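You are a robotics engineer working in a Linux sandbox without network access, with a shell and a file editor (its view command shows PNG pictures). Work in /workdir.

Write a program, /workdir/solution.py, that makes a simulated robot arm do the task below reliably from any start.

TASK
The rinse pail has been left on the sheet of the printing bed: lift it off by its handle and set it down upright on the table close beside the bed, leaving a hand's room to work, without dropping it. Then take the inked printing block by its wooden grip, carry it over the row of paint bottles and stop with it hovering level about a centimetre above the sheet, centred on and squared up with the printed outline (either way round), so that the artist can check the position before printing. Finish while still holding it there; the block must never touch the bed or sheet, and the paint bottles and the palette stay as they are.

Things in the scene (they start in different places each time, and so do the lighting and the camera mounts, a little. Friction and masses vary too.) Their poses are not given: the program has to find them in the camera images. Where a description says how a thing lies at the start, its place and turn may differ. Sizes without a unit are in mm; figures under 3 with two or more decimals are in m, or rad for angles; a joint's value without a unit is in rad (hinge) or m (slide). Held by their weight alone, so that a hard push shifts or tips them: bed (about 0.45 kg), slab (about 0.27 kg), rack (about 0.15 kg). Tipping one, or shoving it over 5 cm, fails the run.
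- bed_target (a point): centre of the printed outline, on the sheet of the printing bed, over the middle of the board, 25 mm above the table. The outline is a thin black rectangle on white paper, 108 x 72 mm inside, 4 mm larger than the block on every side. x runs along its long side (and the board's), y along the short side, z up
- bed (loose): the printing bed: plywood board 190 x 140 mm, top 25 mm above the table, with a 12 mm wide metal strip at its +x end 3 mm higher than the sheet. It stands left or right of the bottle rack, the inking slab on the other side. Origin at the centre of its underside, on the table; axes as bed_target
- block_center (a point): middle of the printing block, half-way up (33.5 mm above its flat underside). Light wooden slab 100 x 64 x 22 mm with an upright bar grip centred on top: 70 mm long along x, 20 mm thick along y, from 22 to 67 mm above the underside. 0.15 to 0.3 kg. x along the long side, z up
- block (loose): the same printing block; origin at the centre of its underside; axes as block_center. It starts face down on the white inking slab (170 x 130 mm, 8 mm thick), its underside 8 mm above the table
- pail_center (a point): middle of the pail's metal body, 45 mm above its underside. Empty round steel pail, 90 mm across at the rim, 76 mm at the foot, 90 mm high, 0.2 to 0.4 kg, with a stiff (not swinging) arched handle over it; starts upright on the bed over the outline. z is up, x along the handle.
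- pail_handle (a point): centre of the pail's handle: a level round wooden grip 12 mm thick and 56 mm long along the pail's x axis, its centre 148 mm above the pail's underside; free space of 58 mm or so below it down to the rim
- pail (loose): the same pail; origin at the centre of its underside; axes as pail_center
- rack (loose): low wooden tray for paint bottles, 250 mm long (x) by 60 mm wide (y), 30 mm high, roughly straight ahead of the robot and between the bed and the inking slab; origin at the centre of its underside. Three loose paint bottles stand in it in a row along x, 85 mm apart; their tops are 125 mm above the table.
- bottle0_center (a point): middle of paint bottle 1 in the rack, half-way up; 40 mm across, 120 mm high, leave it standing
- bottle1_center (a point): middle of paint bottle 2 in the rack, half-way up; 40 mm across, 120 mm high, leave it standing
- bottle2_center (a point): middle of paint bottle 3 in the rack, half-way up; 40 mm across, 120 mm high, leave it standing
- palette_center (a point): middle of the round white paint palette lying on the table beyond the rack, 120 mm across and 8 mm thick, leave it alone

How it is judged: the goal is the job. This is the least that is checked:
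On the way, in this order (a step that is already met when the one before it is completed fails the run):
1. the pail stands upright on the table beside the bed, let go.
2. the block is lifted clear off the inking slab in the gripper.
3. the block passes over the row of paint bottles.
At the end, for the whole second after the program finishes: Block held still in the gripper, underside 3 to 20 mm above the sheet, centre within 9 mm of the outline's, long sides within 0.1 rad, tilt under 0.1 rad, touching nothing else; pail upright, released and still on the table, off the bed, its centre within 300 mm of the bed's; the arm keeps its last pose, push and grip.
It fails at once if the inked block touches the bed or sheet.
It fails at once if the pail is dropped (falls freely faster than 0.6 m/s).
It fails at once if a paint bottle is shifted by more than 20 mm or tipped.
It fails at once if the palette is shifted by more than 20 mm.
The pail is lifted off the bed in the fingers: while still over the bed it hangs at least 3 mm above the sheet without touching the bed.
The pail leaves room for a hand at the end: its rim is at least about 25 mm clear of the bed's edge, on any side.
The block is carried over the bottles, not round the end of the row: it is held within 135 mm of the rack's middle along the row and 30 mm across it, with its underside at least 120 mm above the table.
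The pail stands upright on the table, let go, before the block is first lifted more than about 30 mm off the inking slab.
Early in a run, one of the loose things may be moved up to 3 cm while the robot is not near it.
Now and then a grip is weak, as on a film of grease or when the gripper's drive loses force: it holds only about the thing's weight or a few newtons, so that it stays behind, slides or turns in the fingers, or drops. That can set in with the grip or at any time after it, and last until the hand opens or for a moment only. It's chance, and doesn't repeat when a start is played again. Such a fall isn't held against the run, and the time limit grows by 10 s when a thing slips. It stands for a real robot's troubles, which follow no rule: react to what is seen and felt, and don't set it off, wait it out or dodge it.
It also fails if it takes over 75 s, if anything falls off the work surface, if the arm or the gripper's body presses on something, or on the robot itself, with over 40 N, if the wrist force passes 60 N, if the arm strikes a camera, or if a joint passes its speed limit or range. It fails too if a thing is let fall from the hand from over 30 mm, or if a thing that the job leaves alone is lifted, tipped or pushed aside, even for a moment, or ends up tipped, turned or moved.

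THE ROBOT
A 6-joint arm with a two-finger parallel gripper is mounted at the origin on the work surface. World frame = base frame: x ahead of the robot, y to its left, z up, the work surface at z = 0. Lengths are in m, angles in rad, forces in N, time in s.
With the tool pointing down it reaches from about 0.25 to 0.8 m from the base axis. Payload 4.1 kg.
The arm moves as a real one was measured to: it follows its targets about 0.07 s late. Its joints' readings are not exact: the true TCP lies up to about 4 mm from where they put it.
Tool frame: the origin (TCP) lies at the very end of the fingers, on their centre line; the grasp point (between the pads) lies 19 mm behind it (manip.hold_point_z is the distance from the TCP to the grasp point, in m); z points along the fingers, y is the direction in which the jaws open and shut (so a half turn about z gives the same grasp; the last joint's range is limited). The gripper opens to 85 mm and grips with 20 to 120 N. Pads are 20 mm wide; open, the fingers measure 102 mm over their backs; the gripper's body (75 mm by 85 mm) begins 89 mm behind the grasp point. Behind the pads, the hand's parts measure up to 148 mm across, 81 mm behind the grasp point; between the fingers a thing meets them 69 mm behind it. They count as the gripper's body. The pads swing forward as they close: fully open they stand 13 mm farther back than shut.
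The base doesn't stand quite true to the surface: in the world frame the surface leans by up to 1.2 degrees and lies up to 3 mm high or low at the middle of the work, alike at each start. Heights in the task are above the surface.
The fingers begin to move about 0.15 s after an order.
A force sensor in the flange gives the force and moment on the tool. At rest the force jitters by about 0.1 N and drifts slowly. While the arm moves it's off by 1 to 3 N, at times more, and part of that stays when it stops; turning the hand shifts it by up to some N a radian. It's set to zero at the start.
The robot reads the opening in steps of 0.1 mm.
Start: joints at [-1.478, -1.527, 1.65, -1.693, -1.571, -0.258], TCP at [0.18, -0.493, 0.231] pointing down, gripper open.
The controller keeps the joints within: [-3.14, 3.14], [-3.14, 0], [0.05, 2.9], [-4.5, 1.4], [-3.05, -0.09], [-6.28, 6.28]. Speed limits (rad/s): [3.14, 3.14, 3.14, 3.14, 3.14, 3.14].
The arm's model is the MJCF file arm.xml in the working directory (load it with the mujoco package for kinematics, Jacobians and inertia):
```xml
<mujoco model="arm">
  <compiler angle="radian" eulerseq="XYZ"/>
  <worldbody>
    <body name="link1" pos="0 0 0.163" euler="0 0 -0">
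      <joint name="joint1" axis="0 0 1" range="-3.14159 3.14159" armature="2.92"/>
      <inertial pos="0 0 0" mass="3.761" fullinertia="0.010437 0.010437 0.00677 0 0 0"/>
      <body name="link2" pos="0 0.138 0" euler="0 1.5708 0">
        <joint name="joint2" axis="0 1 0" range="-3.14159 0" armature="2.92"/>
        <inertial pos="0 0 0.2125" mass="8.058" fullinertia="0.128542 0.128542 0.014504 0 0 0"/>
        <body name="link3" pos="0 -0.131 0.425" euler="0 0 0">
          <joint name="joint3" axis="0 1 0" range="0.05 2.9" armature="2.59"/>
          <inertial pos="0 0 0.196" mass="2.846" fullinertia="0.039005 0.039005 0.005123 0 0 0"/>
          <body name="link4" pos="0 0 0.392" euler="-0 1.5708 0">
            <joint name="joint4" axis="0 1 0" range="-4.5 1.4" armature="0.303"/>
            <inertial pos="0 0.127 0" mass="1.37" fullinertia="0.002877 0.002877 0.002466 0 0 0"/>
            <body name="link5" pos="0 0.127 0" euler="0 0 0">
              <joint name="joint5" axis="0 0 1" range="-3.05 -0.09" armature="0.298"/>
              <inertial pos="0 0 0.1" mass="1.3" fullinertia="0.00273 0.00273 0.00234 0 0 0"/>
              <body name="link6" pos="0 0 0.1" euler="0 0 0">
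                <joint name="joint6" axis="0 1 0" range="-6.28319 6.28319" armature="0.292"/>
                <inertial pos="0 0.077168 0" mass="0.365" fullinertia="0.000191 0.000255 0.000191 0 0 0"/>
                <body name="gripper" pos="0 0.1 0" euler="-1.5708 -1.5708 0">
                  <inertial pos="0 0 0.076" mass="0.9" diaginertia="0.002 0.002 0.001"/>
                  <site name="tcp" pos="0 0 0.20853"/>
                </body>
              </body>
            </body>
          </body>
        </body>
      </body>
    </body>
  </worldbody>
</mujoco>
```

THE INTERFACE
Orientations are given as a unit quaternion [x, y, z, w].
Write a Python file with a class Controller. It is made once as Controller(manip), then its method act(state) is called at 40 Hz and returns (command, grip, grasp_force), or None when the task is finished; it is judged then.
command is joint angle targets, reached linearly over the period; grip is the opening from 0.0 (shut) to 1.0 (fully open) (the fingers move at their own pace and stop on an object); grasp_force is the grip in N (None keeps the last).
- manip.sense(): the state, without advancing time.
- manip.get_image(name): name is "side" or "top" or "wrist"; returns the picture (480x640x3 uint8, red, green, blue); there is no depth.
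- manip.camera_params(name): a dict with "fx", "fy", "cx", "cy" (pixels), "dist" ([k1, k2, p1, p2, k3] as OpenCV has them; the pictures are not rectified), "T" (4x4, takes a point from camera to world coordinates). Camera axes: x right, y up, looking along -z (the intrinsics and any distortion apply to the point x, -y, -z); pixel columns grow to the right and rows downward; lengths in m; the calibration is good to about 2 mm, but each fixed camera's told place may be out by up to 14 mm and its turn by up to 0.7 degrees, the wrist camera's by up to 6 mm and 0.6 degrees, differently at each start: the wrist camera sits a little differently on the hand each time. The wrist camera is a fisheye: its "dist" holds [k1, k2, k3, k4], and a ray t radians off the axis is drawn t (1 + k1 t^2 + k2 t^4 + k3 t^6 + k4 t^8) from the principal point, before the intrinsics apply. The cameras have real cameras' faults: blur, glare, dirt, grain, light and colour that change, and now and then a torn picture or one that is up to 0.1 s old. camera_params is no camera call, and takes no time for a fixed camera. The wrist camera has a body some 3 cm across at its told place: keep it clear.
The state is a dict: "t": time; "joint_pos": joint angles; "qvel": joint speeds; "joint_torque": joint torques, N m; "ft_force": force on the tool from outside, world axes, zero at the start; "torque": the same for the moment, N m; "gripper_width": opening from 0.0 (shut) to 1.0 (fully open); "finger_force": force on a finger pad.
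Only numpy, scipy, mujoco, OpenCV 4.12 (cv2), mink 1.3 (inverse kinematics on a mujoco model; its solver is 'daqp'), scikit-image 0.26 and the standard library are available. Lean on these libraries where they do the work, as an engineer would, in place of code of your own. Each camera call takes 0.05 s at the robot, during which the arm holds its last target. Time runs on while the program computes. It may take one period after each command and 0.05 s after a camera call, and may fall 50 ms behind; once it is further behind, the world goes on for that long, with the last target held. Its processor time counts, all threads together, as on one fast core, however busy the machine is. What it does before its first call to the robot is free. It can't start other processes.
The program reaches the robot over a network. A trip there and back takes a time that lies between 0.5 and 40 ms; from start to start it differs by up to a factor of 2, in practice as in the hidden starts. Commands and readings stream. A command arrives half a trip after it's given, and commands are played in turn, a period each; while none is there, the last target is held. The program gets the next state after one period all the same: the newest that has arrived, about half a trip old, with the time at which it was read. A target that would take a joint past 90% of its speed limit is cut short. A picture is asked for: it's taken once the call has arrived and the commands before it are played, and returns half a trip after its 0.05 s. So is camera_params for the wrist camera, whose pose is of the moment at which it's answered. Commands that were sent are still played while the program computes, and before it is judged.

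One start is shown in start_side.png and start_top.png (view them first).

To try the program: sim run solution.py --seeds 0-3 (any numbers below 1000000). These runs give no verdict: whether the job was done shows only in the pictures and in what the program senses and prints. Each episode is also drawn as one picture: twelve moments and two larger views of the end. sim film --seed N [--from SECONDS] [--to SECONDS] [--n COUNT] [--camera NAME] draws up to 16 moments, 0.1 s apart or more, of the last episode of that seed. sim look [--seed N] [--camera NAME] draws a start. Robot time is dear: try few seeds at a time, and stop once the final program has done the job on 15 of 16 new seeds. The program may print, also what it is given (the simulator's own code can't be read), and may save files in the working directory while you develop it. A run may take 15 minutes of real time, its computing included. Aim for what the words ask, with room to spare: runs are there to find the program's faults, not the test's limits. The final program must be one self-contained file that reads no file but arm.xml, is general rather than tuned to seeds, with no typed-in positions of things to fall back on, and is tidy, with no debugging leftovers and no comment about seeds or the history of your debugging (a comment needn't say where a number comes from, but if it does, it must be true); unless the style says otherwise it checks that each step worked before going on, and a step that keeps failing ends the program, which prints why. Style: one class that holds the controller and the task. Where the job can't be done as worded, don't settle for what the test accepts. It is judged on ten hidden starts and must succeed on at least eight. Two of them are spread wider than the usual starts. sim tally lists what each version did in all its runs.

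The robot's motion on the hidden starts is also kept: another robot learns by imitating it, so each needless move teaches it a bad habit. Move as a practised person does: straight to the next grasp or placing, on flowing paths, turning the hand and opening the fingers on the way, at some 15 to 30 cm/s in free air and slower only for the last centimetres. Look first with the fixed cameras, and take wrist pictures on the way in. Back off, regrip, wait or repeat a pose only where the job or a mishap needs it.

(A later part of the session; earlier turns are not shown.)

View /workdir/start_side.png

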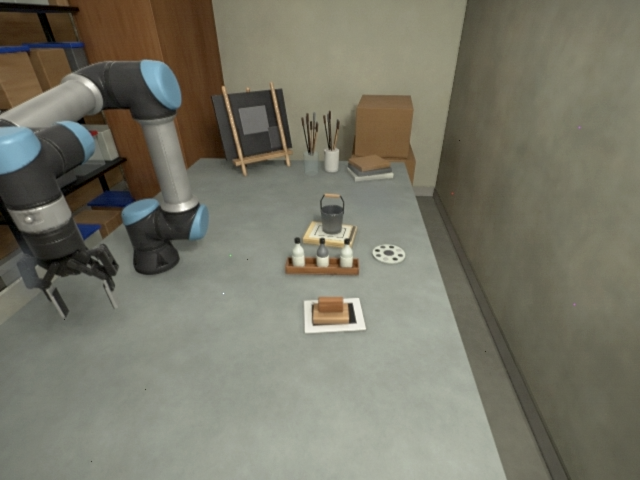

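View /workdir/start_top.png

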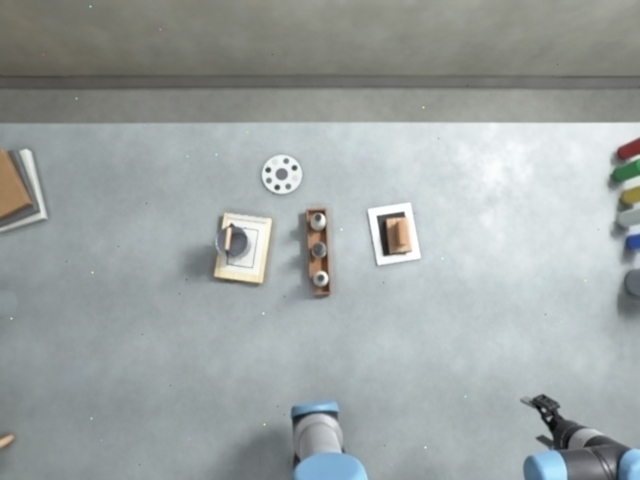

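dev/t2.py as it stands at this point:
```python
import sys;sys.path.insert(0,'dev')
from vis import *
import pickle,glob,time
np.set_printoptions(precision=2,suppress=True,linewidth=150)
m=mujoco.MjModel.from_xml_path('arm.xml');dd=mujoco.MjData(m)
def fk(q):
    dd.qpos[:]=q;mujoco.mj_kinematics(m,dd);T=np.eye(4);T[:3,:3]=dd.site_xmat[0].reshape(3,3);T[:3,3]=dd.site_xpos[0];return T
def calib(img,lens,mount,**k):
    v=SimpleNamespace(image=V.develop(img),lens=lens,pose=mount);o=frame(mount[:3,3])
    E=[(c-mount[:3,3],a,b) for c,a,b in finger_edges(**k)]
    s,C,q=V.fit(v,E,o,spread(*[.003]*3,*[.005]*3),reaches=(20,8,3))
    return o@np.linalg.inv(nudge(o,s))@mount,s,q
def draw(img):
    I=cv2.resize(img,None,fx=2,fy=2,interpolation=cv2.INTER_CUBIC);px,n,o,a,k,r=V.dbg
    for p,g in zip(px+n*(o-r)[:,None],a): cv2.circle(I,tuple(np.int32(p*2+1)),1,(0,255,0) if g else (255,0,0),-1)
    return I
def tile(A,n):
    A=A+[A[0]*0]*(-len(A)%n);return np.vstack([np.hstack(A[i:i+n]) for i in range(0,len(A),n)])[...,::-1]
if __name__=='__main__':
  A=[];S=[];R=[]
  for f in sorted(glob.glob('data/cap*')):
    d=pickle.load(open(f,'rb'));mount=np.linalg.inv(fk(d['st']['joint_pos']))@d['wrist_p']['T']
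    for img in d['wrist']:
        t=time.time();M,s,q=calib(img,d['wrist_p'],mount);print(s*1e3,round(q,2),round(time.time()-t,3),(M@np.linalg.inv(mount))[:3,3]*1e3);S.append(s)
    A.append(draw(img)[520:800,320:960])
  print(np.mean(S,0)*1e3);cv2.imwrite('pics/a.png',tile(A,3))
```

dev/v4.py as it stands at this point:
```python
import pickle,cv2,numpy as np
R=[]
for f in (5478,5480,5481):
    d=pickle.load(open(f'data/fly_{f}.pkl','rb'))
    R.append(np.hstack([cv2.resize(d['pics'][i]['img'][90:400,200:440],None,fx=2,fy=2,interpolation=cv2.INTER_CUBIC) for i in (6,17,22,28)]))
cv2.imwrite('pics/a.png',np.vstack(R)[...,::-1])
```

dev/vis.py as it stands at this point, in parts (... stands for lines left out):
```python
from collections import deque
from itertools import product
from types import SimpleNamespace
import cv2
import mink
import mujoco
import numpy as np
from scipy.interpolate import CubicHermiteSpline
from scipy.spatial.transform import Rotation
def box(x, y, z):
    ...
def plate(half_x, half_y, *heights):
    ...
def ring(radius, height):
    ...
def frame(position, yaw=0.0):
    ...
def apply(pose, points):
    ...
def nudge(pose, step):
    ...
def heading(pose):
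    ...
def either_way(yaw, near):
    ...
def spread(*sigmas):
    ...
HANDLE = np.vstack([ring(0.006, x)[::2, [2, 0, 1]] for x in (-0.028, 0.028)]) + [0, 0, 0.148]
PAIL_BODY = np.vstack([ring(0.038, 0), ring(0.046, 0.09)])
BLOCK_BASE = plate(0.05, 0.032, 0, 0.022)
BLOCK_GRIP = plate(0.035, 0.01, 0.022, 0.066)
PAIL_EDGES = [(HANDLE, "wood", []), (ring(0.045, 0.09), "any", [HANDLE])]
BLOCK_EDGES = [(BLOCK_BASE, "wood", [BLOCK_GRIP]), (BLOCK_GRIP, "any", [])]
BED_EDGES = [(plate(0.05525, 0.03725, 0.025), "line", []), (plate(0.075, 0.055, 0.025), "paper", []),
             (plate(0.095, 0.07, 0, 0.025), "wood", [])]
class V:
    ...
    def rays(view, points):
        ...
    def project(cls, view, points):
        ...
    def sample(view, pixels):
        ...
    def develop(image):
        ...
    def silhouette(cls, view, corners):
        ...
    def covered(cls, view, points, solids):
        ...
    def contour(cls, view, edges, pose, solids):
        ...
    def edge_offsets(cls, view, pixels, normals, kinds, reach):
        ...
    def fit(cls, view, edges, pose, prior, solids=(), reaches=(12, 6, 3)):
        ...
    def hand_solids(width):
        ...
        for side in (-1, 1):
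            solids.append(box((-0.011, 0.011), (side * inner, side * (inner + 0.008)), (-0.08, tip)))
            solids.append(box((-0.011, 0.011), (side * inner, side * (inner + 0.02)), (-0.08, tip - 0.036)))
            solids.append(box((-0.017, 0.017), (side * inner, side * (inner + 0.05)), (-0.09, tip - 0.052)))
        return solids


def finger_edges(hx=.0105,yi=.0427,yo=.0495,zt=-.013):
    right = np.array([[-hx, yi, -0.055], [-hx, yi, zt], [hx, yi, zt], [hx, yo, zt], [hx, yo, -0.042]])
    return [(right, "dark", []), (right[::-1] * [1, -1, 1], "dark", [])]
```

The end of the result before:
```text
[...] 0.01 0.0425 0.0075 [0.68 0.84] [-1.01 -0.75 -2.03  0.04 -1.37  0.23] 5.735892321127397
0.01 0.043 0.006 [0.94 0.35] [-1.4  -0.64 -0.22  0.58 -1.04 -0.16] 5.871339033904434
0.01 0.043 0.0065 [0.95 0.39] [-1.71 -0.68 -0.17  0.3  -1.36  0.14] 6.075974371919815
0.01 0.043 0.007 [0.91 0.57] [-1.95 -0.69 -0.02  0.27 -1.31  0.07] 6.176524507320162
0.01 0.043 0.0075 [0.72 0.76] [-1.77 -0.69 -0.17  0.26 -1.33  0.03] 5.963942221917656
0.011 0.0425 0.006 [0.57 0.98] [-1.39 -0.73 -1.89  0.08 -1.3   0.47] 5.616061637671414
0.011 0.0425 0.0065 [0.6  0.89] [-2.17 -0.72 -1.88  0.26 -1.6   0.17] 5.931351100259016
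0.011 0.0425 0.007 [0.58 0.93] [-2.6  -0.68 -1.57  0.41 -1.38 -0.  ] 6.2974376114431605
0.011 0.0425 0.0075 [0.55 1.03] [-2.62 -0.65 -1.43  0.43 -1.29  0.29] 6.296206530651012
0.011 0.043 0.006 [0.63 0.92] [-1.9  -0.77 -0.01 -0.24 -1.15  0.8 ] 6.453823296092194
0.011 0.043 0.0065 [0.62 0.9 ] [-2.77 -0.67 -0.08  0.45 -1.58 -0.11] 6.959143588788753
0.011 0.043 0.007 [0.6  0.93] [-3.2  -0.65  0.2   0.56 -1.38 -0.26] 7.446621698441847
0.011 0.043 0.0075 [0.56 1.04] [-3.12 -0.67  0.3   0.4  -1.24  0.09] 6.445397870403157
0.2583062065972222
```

```bash
cd /workdir; sed -i 's/hx=.0105,yi=.0427,yo=.0495/hx=.0095,yi=.0427,yo=.0493/' dev/vis.py; cat > dev/t4.py <<'E'
import sys;sys.path.insert(0,'dev')
from t2 import *
np.set_printoptions(precision=1)
for f in (5478,5479,5481,5480):
    d=pickle.load(open(f'data/fly_{f}.pkl','rb'));P=d['pics'];e=d['est'];A=[]
    M,s,q=calib(P[0]['img'],d['wp'],d['mount']);print('==',f,s*1e3,q)
    def hand(p,lag):
        a,b=p['before'],p['after']
        return fk(CubicHermiteSpline([a['t'],b['t']],[a['joint_pos'],b['joint_pos']],[a['qvel'],b['qvel']])(b['t']-lag))
    def run(name,E,T,idx,extra=lambda i,H:[],inhand=False,pr=spread(.008,.008,.008,.015,.015,.06)):
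      for n,i in enumerate(idx):
        p=P[i];H=hand(p,.05);v=SimpleNamespace(image=V.develop(p['img']),lens=d['wp'],pose=H@M)
        sol=[apply(H,x) for x in V.hand_solids(p['after']['gripper_width']*.085)]+extra(i,H)
        T0=H@T if inhand else T
        if n==0:
            for _ in range(2): s,C,q=V.fit(v,E,T0,pr*4,sol,(20,12,6));T0=nudge(T0,s);T0=frame(T0[:3,3],heading(T0))
        t=time.time();s,C,q=V.fit(v,E,T0,pr,sol);t=time.time()-t;T1=nudge(T0,s)
        if inhand:T1=np.linalg.inv(H)@T1
        if n==0:T=T1
        vel=(hand(p,.04)-H)[:3,3]/.01
        print(name,i,f'q{q:.2f} n{len(V.dbg[0])} {t*1e3:.0f}ms',T1[:3,3]*1e3,np.r_[T1[:2,2],heading(T1)]*100,'sd',np.sqrt(np.diag(C))[:3]*1e3,'v',vel*1e3)
        A.append(cv2.resize(draw(p['img'])[80:800,340:940],None,fx=.55,fy=.55,interpolation=cv2.INTER_AREA))
      return T
    Tp=run('pail',PAIL_EDGES,frame([*e['p'][1:3],.025],e['p'][3]),[5,2,3,4,6,7])
    Tk=run('block',BLOCK_EDGES,frame([*e['k'][1:3],.008],e['k'][3]),[16,13,14,15,17,18])
    Th=frame([0,0,.037])@np.diag([1,-1,-1,1.])
    if f!=5480:Th=run('held',BLOCK_EDGES,Th,[19,20,22,24,26,28],inhand=True,pr=spread(.005,.005,.01,.03,.03,.03))
    Tb=frame([e['b'][1]+e['p'][1]*0,e['b'][2],0],e['b'][3])
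    if f==5479:Tb[:2,3]+=[.007,-.02]
    run('bed',BED_EDGES,Tb,[5,3,7,10,11,12,23,24,25,26,27,28],extra=lambda i,H:[apply(Tp,PAIL_BODY),apply(Tp,HANDLE)] if i<8 else [apply(H@Th,BLOCK_BASE),apply(H@Th,BLOCK_GRIP)] if i>20 else [])
    cv2.imwrite(f'pics/t{f}.png',tile(A,6))
E
python dev/t4.py
```

View /workdir/pics/t5478.png

View /workdir/pics/t5479.png

```text
== 5478 [-3.   1.1 -2.9  2.  -2.2 -2.6] 1.0
pail 5 q0.73 n139 4ms [561.  185.8   2.3] [  -0.7    0.3 -154.2] sd [0.6 1.  1.3] v [-0.  -0.1  0.8]
pail 2 q0.34 n41 4ms [565.6 180.3   0.2] [  -0.6    0.1 -154.3] sd [2.  2.9 7.4] v [124.2 217.3  13.5]
pail 3 q0.77 n113 5ms [561.9 188.2  -5.9] [  -0.     0.5 -154.4] sd [0.8 1.3 1.9] v [ 93.2 165.  -15. ]
pail 4 q0.73 n125 5ms [561.4 186.   -0.4] [  -0.6    0.1 -155.2] sd [0.7 1.1 1.7] v [ -0.5  -0.3 -95.4]
pail 6 q0.74 n128 5ms [560.8 185.4   3.6] [  -0.9    0.9 -154.7] sd [0.6 1.  1.2] v [ -8.6   0.2 -97.3]
pail 7 q0.63 n100 5ms [560.4 185.8   6.5] [  -0.9    0.1 -155.9] sd [0.7 1.  1.5] v [0.2 0.  0.2]
block 16 q0.50 n111 4ms [ 588.9 -278.3  -17.4] [-0.1  0.1 38.6] sd [0.8 0.6 4.8] v [0.3 0.3 0.2]
block 13 q0.10 n134 5ms [ 595. -280.  -22.] [-0.3  0.  31.7] sd [1.5 2.2 5.3] v [  50.  -234.2  -46.2]
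block 14 q0.38 n123 5ms [ 594.3 -289.2  -34.4] [-0.6  1.  39. ] sd [1.1 0.9 4.6] v [  36.9 -178.8  -65.1]
block 15 q0.61 n136 5ms [ 589.2 -278.2  -29.9] [-0.4  1.  38.9] sd [1.1 0.6 3.3] v [  -0.5    0.9 -117.1]
block 17 q0.56 n113 5ms [ 589.9 -276.4   -4. ] [ 0.1 -0.4 37.5] sd [0.7 0.4 3.1] v [ -8.9 -27.7 -93.9]
block 18 q0.33 n113 5ms [ 586.9 -277.3  -15.7] [-0.3  0.3 43.8] sd [0.7 0.5 3.7] v [ 0.7 -0.4  1.2]
held 19 q0.52 n96 4ms [-4.5  0.  33.7] [ 0.2 -3.5 -0.1] sd [0.4 0.4 1.4] v [ 0.  -0.  -0.1]
held 20 q0.53 n96 5ms [-4.6  0.  33.8] [ 0.4 -3.8  0.1] sd [0.4 0.4 1.5] v [  0.6  -0.5 137.8]
held 22 q0.32 n97 5ms [-4.6 -0.6 32.4] [ 0.6 -2.8 -0.4] sd [0.9 0.6 2.4] v [ -9.4 249.1   0.9]
held 24 q0.41 n105 5ms [-1.3  1.2 43.2] [ 1.2 -1.5 -1. ] sd [1.6 0.7 2.8] v [ -8.6 207.8 -14.2]
held 26 q0.46 n106 5ms [-3.   2.8 50.4] [ 0.8 -5.1 -0.5] sd [1.1 0.7 3.3] v [  0.9   0.2 -97.9]
held 28 q0.40 n104 5ms [-2.9  3.  48.3] [ 0.6 -5.4 -0.8] sd [1.6 0.9 3.6] v [0.1 0.  0.2]
bed 5 q0.51 n249 6ms [570.5 182.1   1.4] [ -0.1  -0.1 -28.4] sd [0.5 0.3 2.5] v [-0.  -0.1  0.8]
bed 3 q0.49 n251 7ms [571.7 182.6   0.5] [ -0.4  -0.3 -28.1] sd [0.5 0.4 2.8] v [ 93.2 165.  -15. ]
bed 7 q0.59 n227 7ms [569.8 182.3  -0.4] [ -0.2  -0.2 -28.6] sd [0.4 0.3 1.7] v [0.2 0.  0.2]
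bed 10 q0.58 n189 6ms [570.9 184.6  -0.9] [ -0.3  -0.3 -29.1] sd [0.4 0.4 1.4] v [  1.    0.4 199.6]
bed 11 q0.50 n329 11ms [571.3 181.5   1.1] [ -0.9   0.4 -28.2] sd [0.4 0.4 1.4] v [ -40.6 -247.5   -6.2]
bed 12 q0.55 n240 7ms [570.6 180.9   3.4] [ -0.4   0.6 -28.8] sd [0.4 0.4 2. ] v [ -40.6 -247.3   -5.9]
bed 23 q0.36 n192 6ms [568.9 183.1  -1.2] [ -0.3  -0.1 -28.8] sd [0.4 1.  1.8] v [-10.3 248.9  -0.5]
bed 24 q0.27 n173 6ms [569.4 183.3  -0.2] [ -0.2  -0.1 -28.6] sd [0.6 0.7 4.5] v [ -8.6 207.8 -14.2]
bed 25 q0.35 n181 6ms [568.9 183.    1.2] [ -0.1  -0.2 -28.8] sd [0.5 1.5 6.1] v [ -0.7  -0.3 -97.5]
bed 26 q0.35 n178 6ms [568.4 182.3   1.5] [ -0.4  -0.1 -29.3] sd [0.5 1.3 5.2] v [  0.9   0.2 -97.9]
bed 27 q0.37 n190 8ms [567.9 181.7   0.8] [ -0.2  -0.1 -29. ] sd [0.4 1.1 4.5] v [ 0.1 -0.1  0.6]
bed 28 q0.49 n195 7ms [568.  183.   -0.5] [  0.   -0.5 -28.9] sd [0.4 0.7 2.8] v [0.1 0.  0.2]
== 5479 [-2.5 -4.4 -1.5  2.2 -1.5 -0.4] 1.0
pail 5 q0.84 n148 5ms [ 528.3 -254.7   19.3] [-0.5  1.9 33. ] sd [0.8 0.6 1.2] v [-0.2 -0.1  0.1]
pail 2 q0.76 n136 5ms [ 532.3 -252.2   16.7] [-1.9  2.8 34.4] sd [1.  0.8 1.8] v [198.  155.9  22.7]
pail 3 q0.42 n130 5ms [ 532.  -249.2   24.1] [-1.3  3.6 38.9] sd [1.3 1.2 2.8] v [139.5 110.9  -9.2]
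pail 4 q0.86 n130 5ms [ 528.2 -255.6   13.5] [-0.3  2.5 33.3] sd [1.  0.8 1.6] v [ -0.3   0.4 -97.7]
pail 6 q0.94 n130 5ms [ 528.9 -256.    14.4] [-1.1  2.2 32.8] sd [0.9 0.6 1.2] v [ 11.4 -31.7 -91.9]
pail 7 q0.88 n106 5ms [ 528.4 -253.7   20.4] [-1.5  1.9 32.8] sd [0.8 0.6 1.4] v [ 0.6 -0.6  1.3]
block 16 q0.92 n168 5ms [540.2 244.1   2. ] [-0.3  0.8 35.9] sd [0.3 0.2 1. ] v [ 0.3 -0.3  0.2]
block 13 q0.81 n154 5ms [540.9 244.9   2.3] [ 0.2  0.  36.6] sd [0.5 0.4 1.7] v [  4.  239.5 -37.6]
block 14 q0.84 n152 5ms [541.2 244.6   4.3] [-1.2 -0.  36. ] sd [0.4 0.3 1.5] v [  3.9 187.9 -58.4]
block 15 q0.95 n158 5ms [540.7 244.2   2.1] [-0.2  1.  35.8] sd [0.3 0.3 1.3] v [  -3.2   -0.8 -115.8]
block 17 q0.92 n143 5ms [539.8 243.8   2.5] [-0.6  0.9 35.9] sd [0.3 0.3 1.1] v [ 16.6 -11.3 -92. ]
block 18 q0.81 n116 5ms [538.3 243.3   2.8] [ 0.1  0.9 36.1] sd [0.3 0.3 1.1] v [0.5 0.3 0.9]
held 19 q0.77 n102 5ms [-2.6  0.4 42.6] [ 0.8 -0.3 -0.2] sd [0.3 0.3 1.1] v [ 0.2 -0.4  0.2]
held 20 q0.77 n105 5ms [-0.3  0.3 43.3] [-2.5 -0.1 -0.1] sd [0.3 0.3 1.1] v [  0.7  -0.2 139. ]
held 22 q0.71 n102 5ms [-2.3  0.  41.2] [ 2.3  0.5 -0. ] sd [0.3 0.3 1.2] v [ -11.5 -252.8    2. ]
held 24 q0.76 n102 4ms [-1.5 -0.  41.7] [ 0.8  1.2 -0.6] sd [0.4 0.3 1.1] v [ -10.9 -211.3  -16.6]
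held 26 q0.80 n103 4ms [-2.3  0.  41.9] [ 2.3  1.  -0.3] sd [0.3 0.3 1.1] v [ -0.4   0.1 -98.4]
held 28 q0.81 n99 4ms [-0.7 -1.5 31.1] [-3.3  1.  -1. ] sd [0.3 0.3 1.1] v [0.  0.4 0.2]
bed 5 q0.79 n223 6ms [ 528.  -247.9    0.3] [-0.2  0.2 27.4] sd [0.3 0.3 0.9] v [-0.2 -0.1  0.1]
bed 3 q0.35 n241 6ms [ 525.7 -241.7   -0.4] [-0.2  0.3 33.1] sd [0.5 0.4 1.6] v [139.5 110.9  -9.2]
bed 7 q0.82 n179 6ms [ 527.6 -247.8   -0.5] [-0.2  0.4 27.4] sd [0.3 0.3 1.1] v [ 0.6 -0.6  1.3]
bed 10 q0.72 n329 7ms [ 526.6 -248.8    0.8] [-0.8  1.2 27.4] sd [0.3 0.5 0.9] v [  0.9  -1.  195.4]
bed 11 q0.78 n291 7ms [ 527.8 -248.2    2.7] [ 0.2  1.  28. ] sd [0.4 0.3 1. ] v [-21.5 242.5  -5.8]
bed 12 q0.76 n258 6ms [ 528.5 -247.3    3.1] [-0.1 -0.1 28.1] sd [0.3 0.4 1.2] v [-22.6 251.8  -5.9]
bed 23 q0.80 n220 6ms [ 528.5 -249.2    3.4] [-0.9 -0.1 27.2] sd [0.3 0.6 1.2] v [ -12.2 -244.3    1.2]
bed 24 q0.80 n212 6ms [ 528.  -248.     2.1] [-0.2 -0.3 27. ] sd [0.3 0.4 1.1] v [ -10.9 -211.3  -16.6]
bed 25 q0.79 n211 7ms [ 527.6 -247.7   -1.9] [ 0.5 -0.  27.3] sd [0.3 0.4 1.1] v [ -2.    1.6 -95.5]
bed 26 q0.80 n208 6ms [ 527.7 -247.6    1.4] [ 0.4 -0.2 27.5] sd [0.3 0.3 1.2] v [ -0.4   0.1 -98.4]
bed 27 q0.80 n194 6ms [ 527.9 -247.6    0.4] [-0.1 -0.7 27.8] sd [0.4 0.3 1.2] v [-0.1 -0.4  0.3]
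bed 28 q0.82 n193 6ms [ 527.6 -247.4    0.6] [ 0.1 -0.9 27.6] sd [0.3 0.2 0.8] v [0.  0.4 0.2]
== 5481 [-4.2  0.3 -0.2 -0.7 -1.9  0.9] 1.0
pail 5 q0.87 n134 7ms [522.  307.9  11.7] [  0.6   1.1 -44.7] sd [1.  0.8 1.4] v [0.2 0.2 0. ]
pail 2 q0.68 n99 8ms [522.7 309.7   8.8] [  1.6   3.  -41.1] sd [1.2 1.7 3.6] v [102.2 229.9  12.1]
pail 3 q0.90 n118 5ms [522.5 306.8   9.5] [  0.8   2.3 -43.1] sd [1.1 1.  2. ] v [ 71.1 162.6 -18.7]
pail 4 q0.86 n126 5ms [522.7 306.9  11. ] [  0.1   1.8 -44.6] sd [1.  0.9 1.6] v [ -0.8  -0.3 -96.8]
pail 6 q0.83 n104 6ms [522.3 306.8  14.6] [  0.4   1.9 -44. ] sd [0.9 0.8 1.6] v [-21.7  -0.1 -98.7]
pail 7 q0.78 n103 5ms [522.7 306.8  15.4] [  0.1   1.8 -44.2] sd [1.  0.8 1.4] v [0.3 0.1 0.1]
block 16 q0.89 n137 5ms [ 565.3 -150.6    1.8] [  0.3   1.7 -19.2] sd [0.3 0.3 1.7] v [-0.1  0.4  0.1]
block 13 q0.45 n152 5ms [ 571.6 -142.7   15.3] [ -0.5   2.  -26.8] sd [1.1 0.4 3.4] v [   5.2 -234.5  -42.9]
block 14 q0.73 n143 5ms [ 568.  -149.9   12.3] [  0.3   4.2 -19.6] sd [0.4 0.3 1.8] v [   4.4 -184.9  -60.7]
block 15 q0.77 n157 5ms [ 566.9 -150.1    9.5] [  1.5   4.2 -17.8] sd [0.4 0.3 1.4] v [  -2.6    1.6 -114.9]
block 17 q0.88 n130 5ms [ 564.9 -150.5    2.6] [  0.6   2.1 -19.2] sd [0.3 0.3 1.4] v [-15.5 -14.4 -95.4]
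block 18 q0.83 n112 5ms [ 565.7 -149.3    9.5] [  0.7   1.  -18.4] sd [0.3 0.4 1.2] v [-0.1  0.1 -0.2]
held 19 q0.90 n105 4ms [ 0.1  1.3 41.7] [-0.  -1.5  0.7] sd [0.3 0.3 1.1] v [ 0.  -0.2 -0.2]
held 20 q0.92 n107 5ms [-0.1  1.2 41.9] [ 0.2 -1.2  0.3] sd [0.3 0.2 1.1] v [  0.8  -0.3 139.4]
held 22 q0.79 n107 5ms [ 0.5  0.7 38. ] [ 0.9 -2.1 -0.5] sd [0.3 0.3 1.3] v [-12.  252.2   0.1]
held 24 q0.86 n107 5ms [ 1.   1.2 40.7] [-1.1 -3.9  0.9] sd [0.3 0.3 1. ] v [ -9.7 211.1 -16.2]
held 26 q0.89 n107 6ms [ 1.1  1.2 40.3] [-1.2 -3.6  0.8] sd [0.3 0.2 1. ] v [  0.   -0.5 -97.6]
held 28 q0.79 n104 6ms [ 0.8  0.1 35.1] [ 1.  -1.4 -0.3] sd [0.3 0.3 1.2] v [-0.6  0.3 -0.5]
bed 5 q0.72 n238 6ms [540.9 313.2  -0.4] [ -1.    0.3 -25.2] sd [0.3 0.3 1.1] v [0.2 0.2 0. ]
bed 3 q0.77 n235 7ms [541.5 313.    1.3] [ -1.5   0.4 -24.9] sd [0.4 0.4 1.5] v [ 71.1 162.6 -18.7]
bed 7 q0.77 n207 6ms [540.1 313.2  -1.2] [ -1.1   0.2 -24.7] sd [0.3 0.3 1. ] v [0.3 0.1 0.1]
bed 10 q0.79 n331 7ms [539.8 314.5  -2.6] [ -1.3   0.9 -24.9] sd [0.4 0.5 1. ] v [  1.3   0.2 200.4]
bed 11 q0.81 n262 7ms [541.5 313.8   2.7] [ -1.2   0.3 -25.2] sd [0.3 0.3 1.3] v [ -14.4 -241.1   -5.7]
bed 12 q0.83 n210 6ms [540.9 312.3   1.5] [ -0.3  -0.  -25.2] sd [0.3 0.4 1.5] v [ -15.4 -250.3   -5.4]
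bed 23 q0.79 n161 6ms [540.7 314.5  -2.6] [ -1.7   0.1 -24.4] sd [0.4 0.8 2.4] v [-11.8 243.    0.4]
bed 24 q0.67 n184 6ms [542.4 318.3   5.3] [ -1.2   0.2 -24.5] sd [0.5 0.8 3.4] v [ -9.7 211.1 -16.2]
bed 25 q0.90 n181 6ms [540.8 313.8   0.8] [ -1.1   0.4 -24.8] sd [0.4 0.3 1.4] v [ -1.1  -1.6 -95.2]
bed 26 q0.79 n186 6ms [540.6 313.7  -5. ] [ -1.    0.4 -24.6] sd [0.4 0.3 1.3] v [  0.   -0.5 -97.6]
bed 27 q0.66 n185 6ms [540.2 313.7  -1.5] [ -1.3   0.4 -24.8] sd [0.4 0.3 1.1] v [0.1 0.5 0.4]
bed 28 q0.67 n172 6ms [539.7 313.6  -2.5] [ -1.3   0.2 -24.8] sd [0.4 0.3 0.9] v [-0.6  0.3 -0.5]
== 5480 [ 0.3 -0.2 -3.7  2.  -0.8 -0.9] 1.0
pail 5 q0.81 n152 4ms [ 546.7 -185.    21.6] [  0.2  -1.1 126.3] sd [0.7 0.8 1.2] v [-0.1  0.4  0. ]
pail 2 q0.87 n136 5ms [ 549.5 -184.5   16.9] [ -0.8   0.2 127.7] sd [0.7 0.9 1.5] v [185.6 153.1  20. ]
pail 3 q0.57 n127 5ms [ 551.5 -184.6   17.9] [  1.2  -1.5 132. ] sd [1.  1.3 2.4] v [146.3 119.6  -8.7]
pail 4 q0.81 n134 5ms [ 546.8 -185.2   21. ] [  0.1  -1.3 126.2] sd [0.8 0.9 1.6] v [ -0.8   0.3 -97.2]
pail 6 q0.75 n126 5ms [ 546.9 -184.8   19.9] [  0.   -1.1 126.6] sd [0.7 0.9 1.4] v [ -2.9  13.8 -97.6]
pail 7 q0.78 n101 4ms [ 546.9 -185.6   23.2] [  0.   -0.  126.2] sd [0.7 0.9 1.5] v [ 0.5 -0.   0.3]
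block 16 q0.94 n156 5ms [556.2 280.4   1.6] [ 0.2 -0.9  8.3] sd [0.3 0.2 1.2] v [-0.3  0.  -0.1]
block 13 q0.74 n144 5ms [556.4 280.8   1.7] [ 0.  -1.8  9.1] sd [0.5 0.5 1.9] v [-47.5 242.8 -45.2]
block 14 q0.93 n142 6ms [556.5 282.2   2.7] [ 0.1 -1.   8.4] sd [0.4 0.3 1.8] v [-35.8 172.8 -61.1]
block 15 q0.88 n159 6ms [556.4 280.6   1.7] [ 0.1 -1.   8.3] sd [0.3 0.3 1.3] v [  -0.8   -0.  -118.4]
block 17 q0.96 n138 5ms [556.  280.2   1.3] [-0.1 -0.7  8.7] sd [0.3 0.2 1.3] v [  9.7  23.5 -92.6]
block 18 q0.84 n108 4ms [555.6 279.9   2.2] [-0.6 -0.5  7.8] sd [0.2 0.4 1.1] v [ 0.5 -0.1  0.9]
bed 5 q0.80 n231 6ms [ 559.6 -185.1   -1.3] [-0.2  0.1  5.1] sd [0.2 0.3 0.8] v [-0.1  0.4  0. ]
bed 3 q0.75 n235 7ms [ 568.3 -172.8    1.3] [-0.9  0.5 13. ] sd [0.3 0.3 1. ] v [146.3 119.6  -8.7]
bed 7 q0.79 n223 6ms [ 559.5 -184.6   -1.2] [-0.2  0.3  5.2] sd [0.2 0.3 0.6] v [ 0.5 -0.   0.3]
bed 10 q0.70 n179 5ms [ 558.5 -185.1   -0.5] [-0.8 -0.6  4.8] sd [0.4 0.4 1.3] v [  0.6  -0.7 194.4]
bed 11 q0.55 n332 7ms [ 559.6 -182.2    1.1] [-0.6  0.   5. ] sd [0.3 0.3 1. ] v [ 17.2 242.   -5.5]
bed 12 q0.68 n226 6ms [ 559.8 -184.4   -0.3] [-1.   0.7  5.5] sd [0.3 0.3 1.3] v [ 17.7 250.2  -6.1]
bed 23 q0.63 n204 6ms [ 559.8 -185.9   -1.5] [-0.8 -0.3  5. ] sd [0.4 0.6 1.6] v [  -0.6 -243.4    2.1]
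bed 24 q0.75 n169 5ms [ 559.4 -184.    -1.1] [-0.5 -0.1  5. ] sd [0.4 0.5 1.8] v [  -0.7 -210.5  -15.2]
bed 25 q0.74 n187 6ms [ 559.1 -183.4   -8.8] [-0.3  0.1  5.1] sd [0.4 0.3 1.2] v [ -1.    1.1 -98.6]
bed 26 q0.76 n181 6ms [ 559.  -183.2   -9.6] [-0.3  0.1  5. ] sd [0.4 0.3 1.1] v [ -1.8   1.  -95.9]
bed 27 q0.78 n179 6ms [ 559.1 -183.1   -2.7] [-0.5  0.4  5.1] sd [0.3 0.3 0.9] v [-0.4 -0.3  0.2]
bed 28 q0.71 n203 7ms [ 558.8 -183.    -2.4] [-0.4  0.9  4.9] sd [0.3 0.2 0.8] v [ 0.1  0.  -0. ]
```

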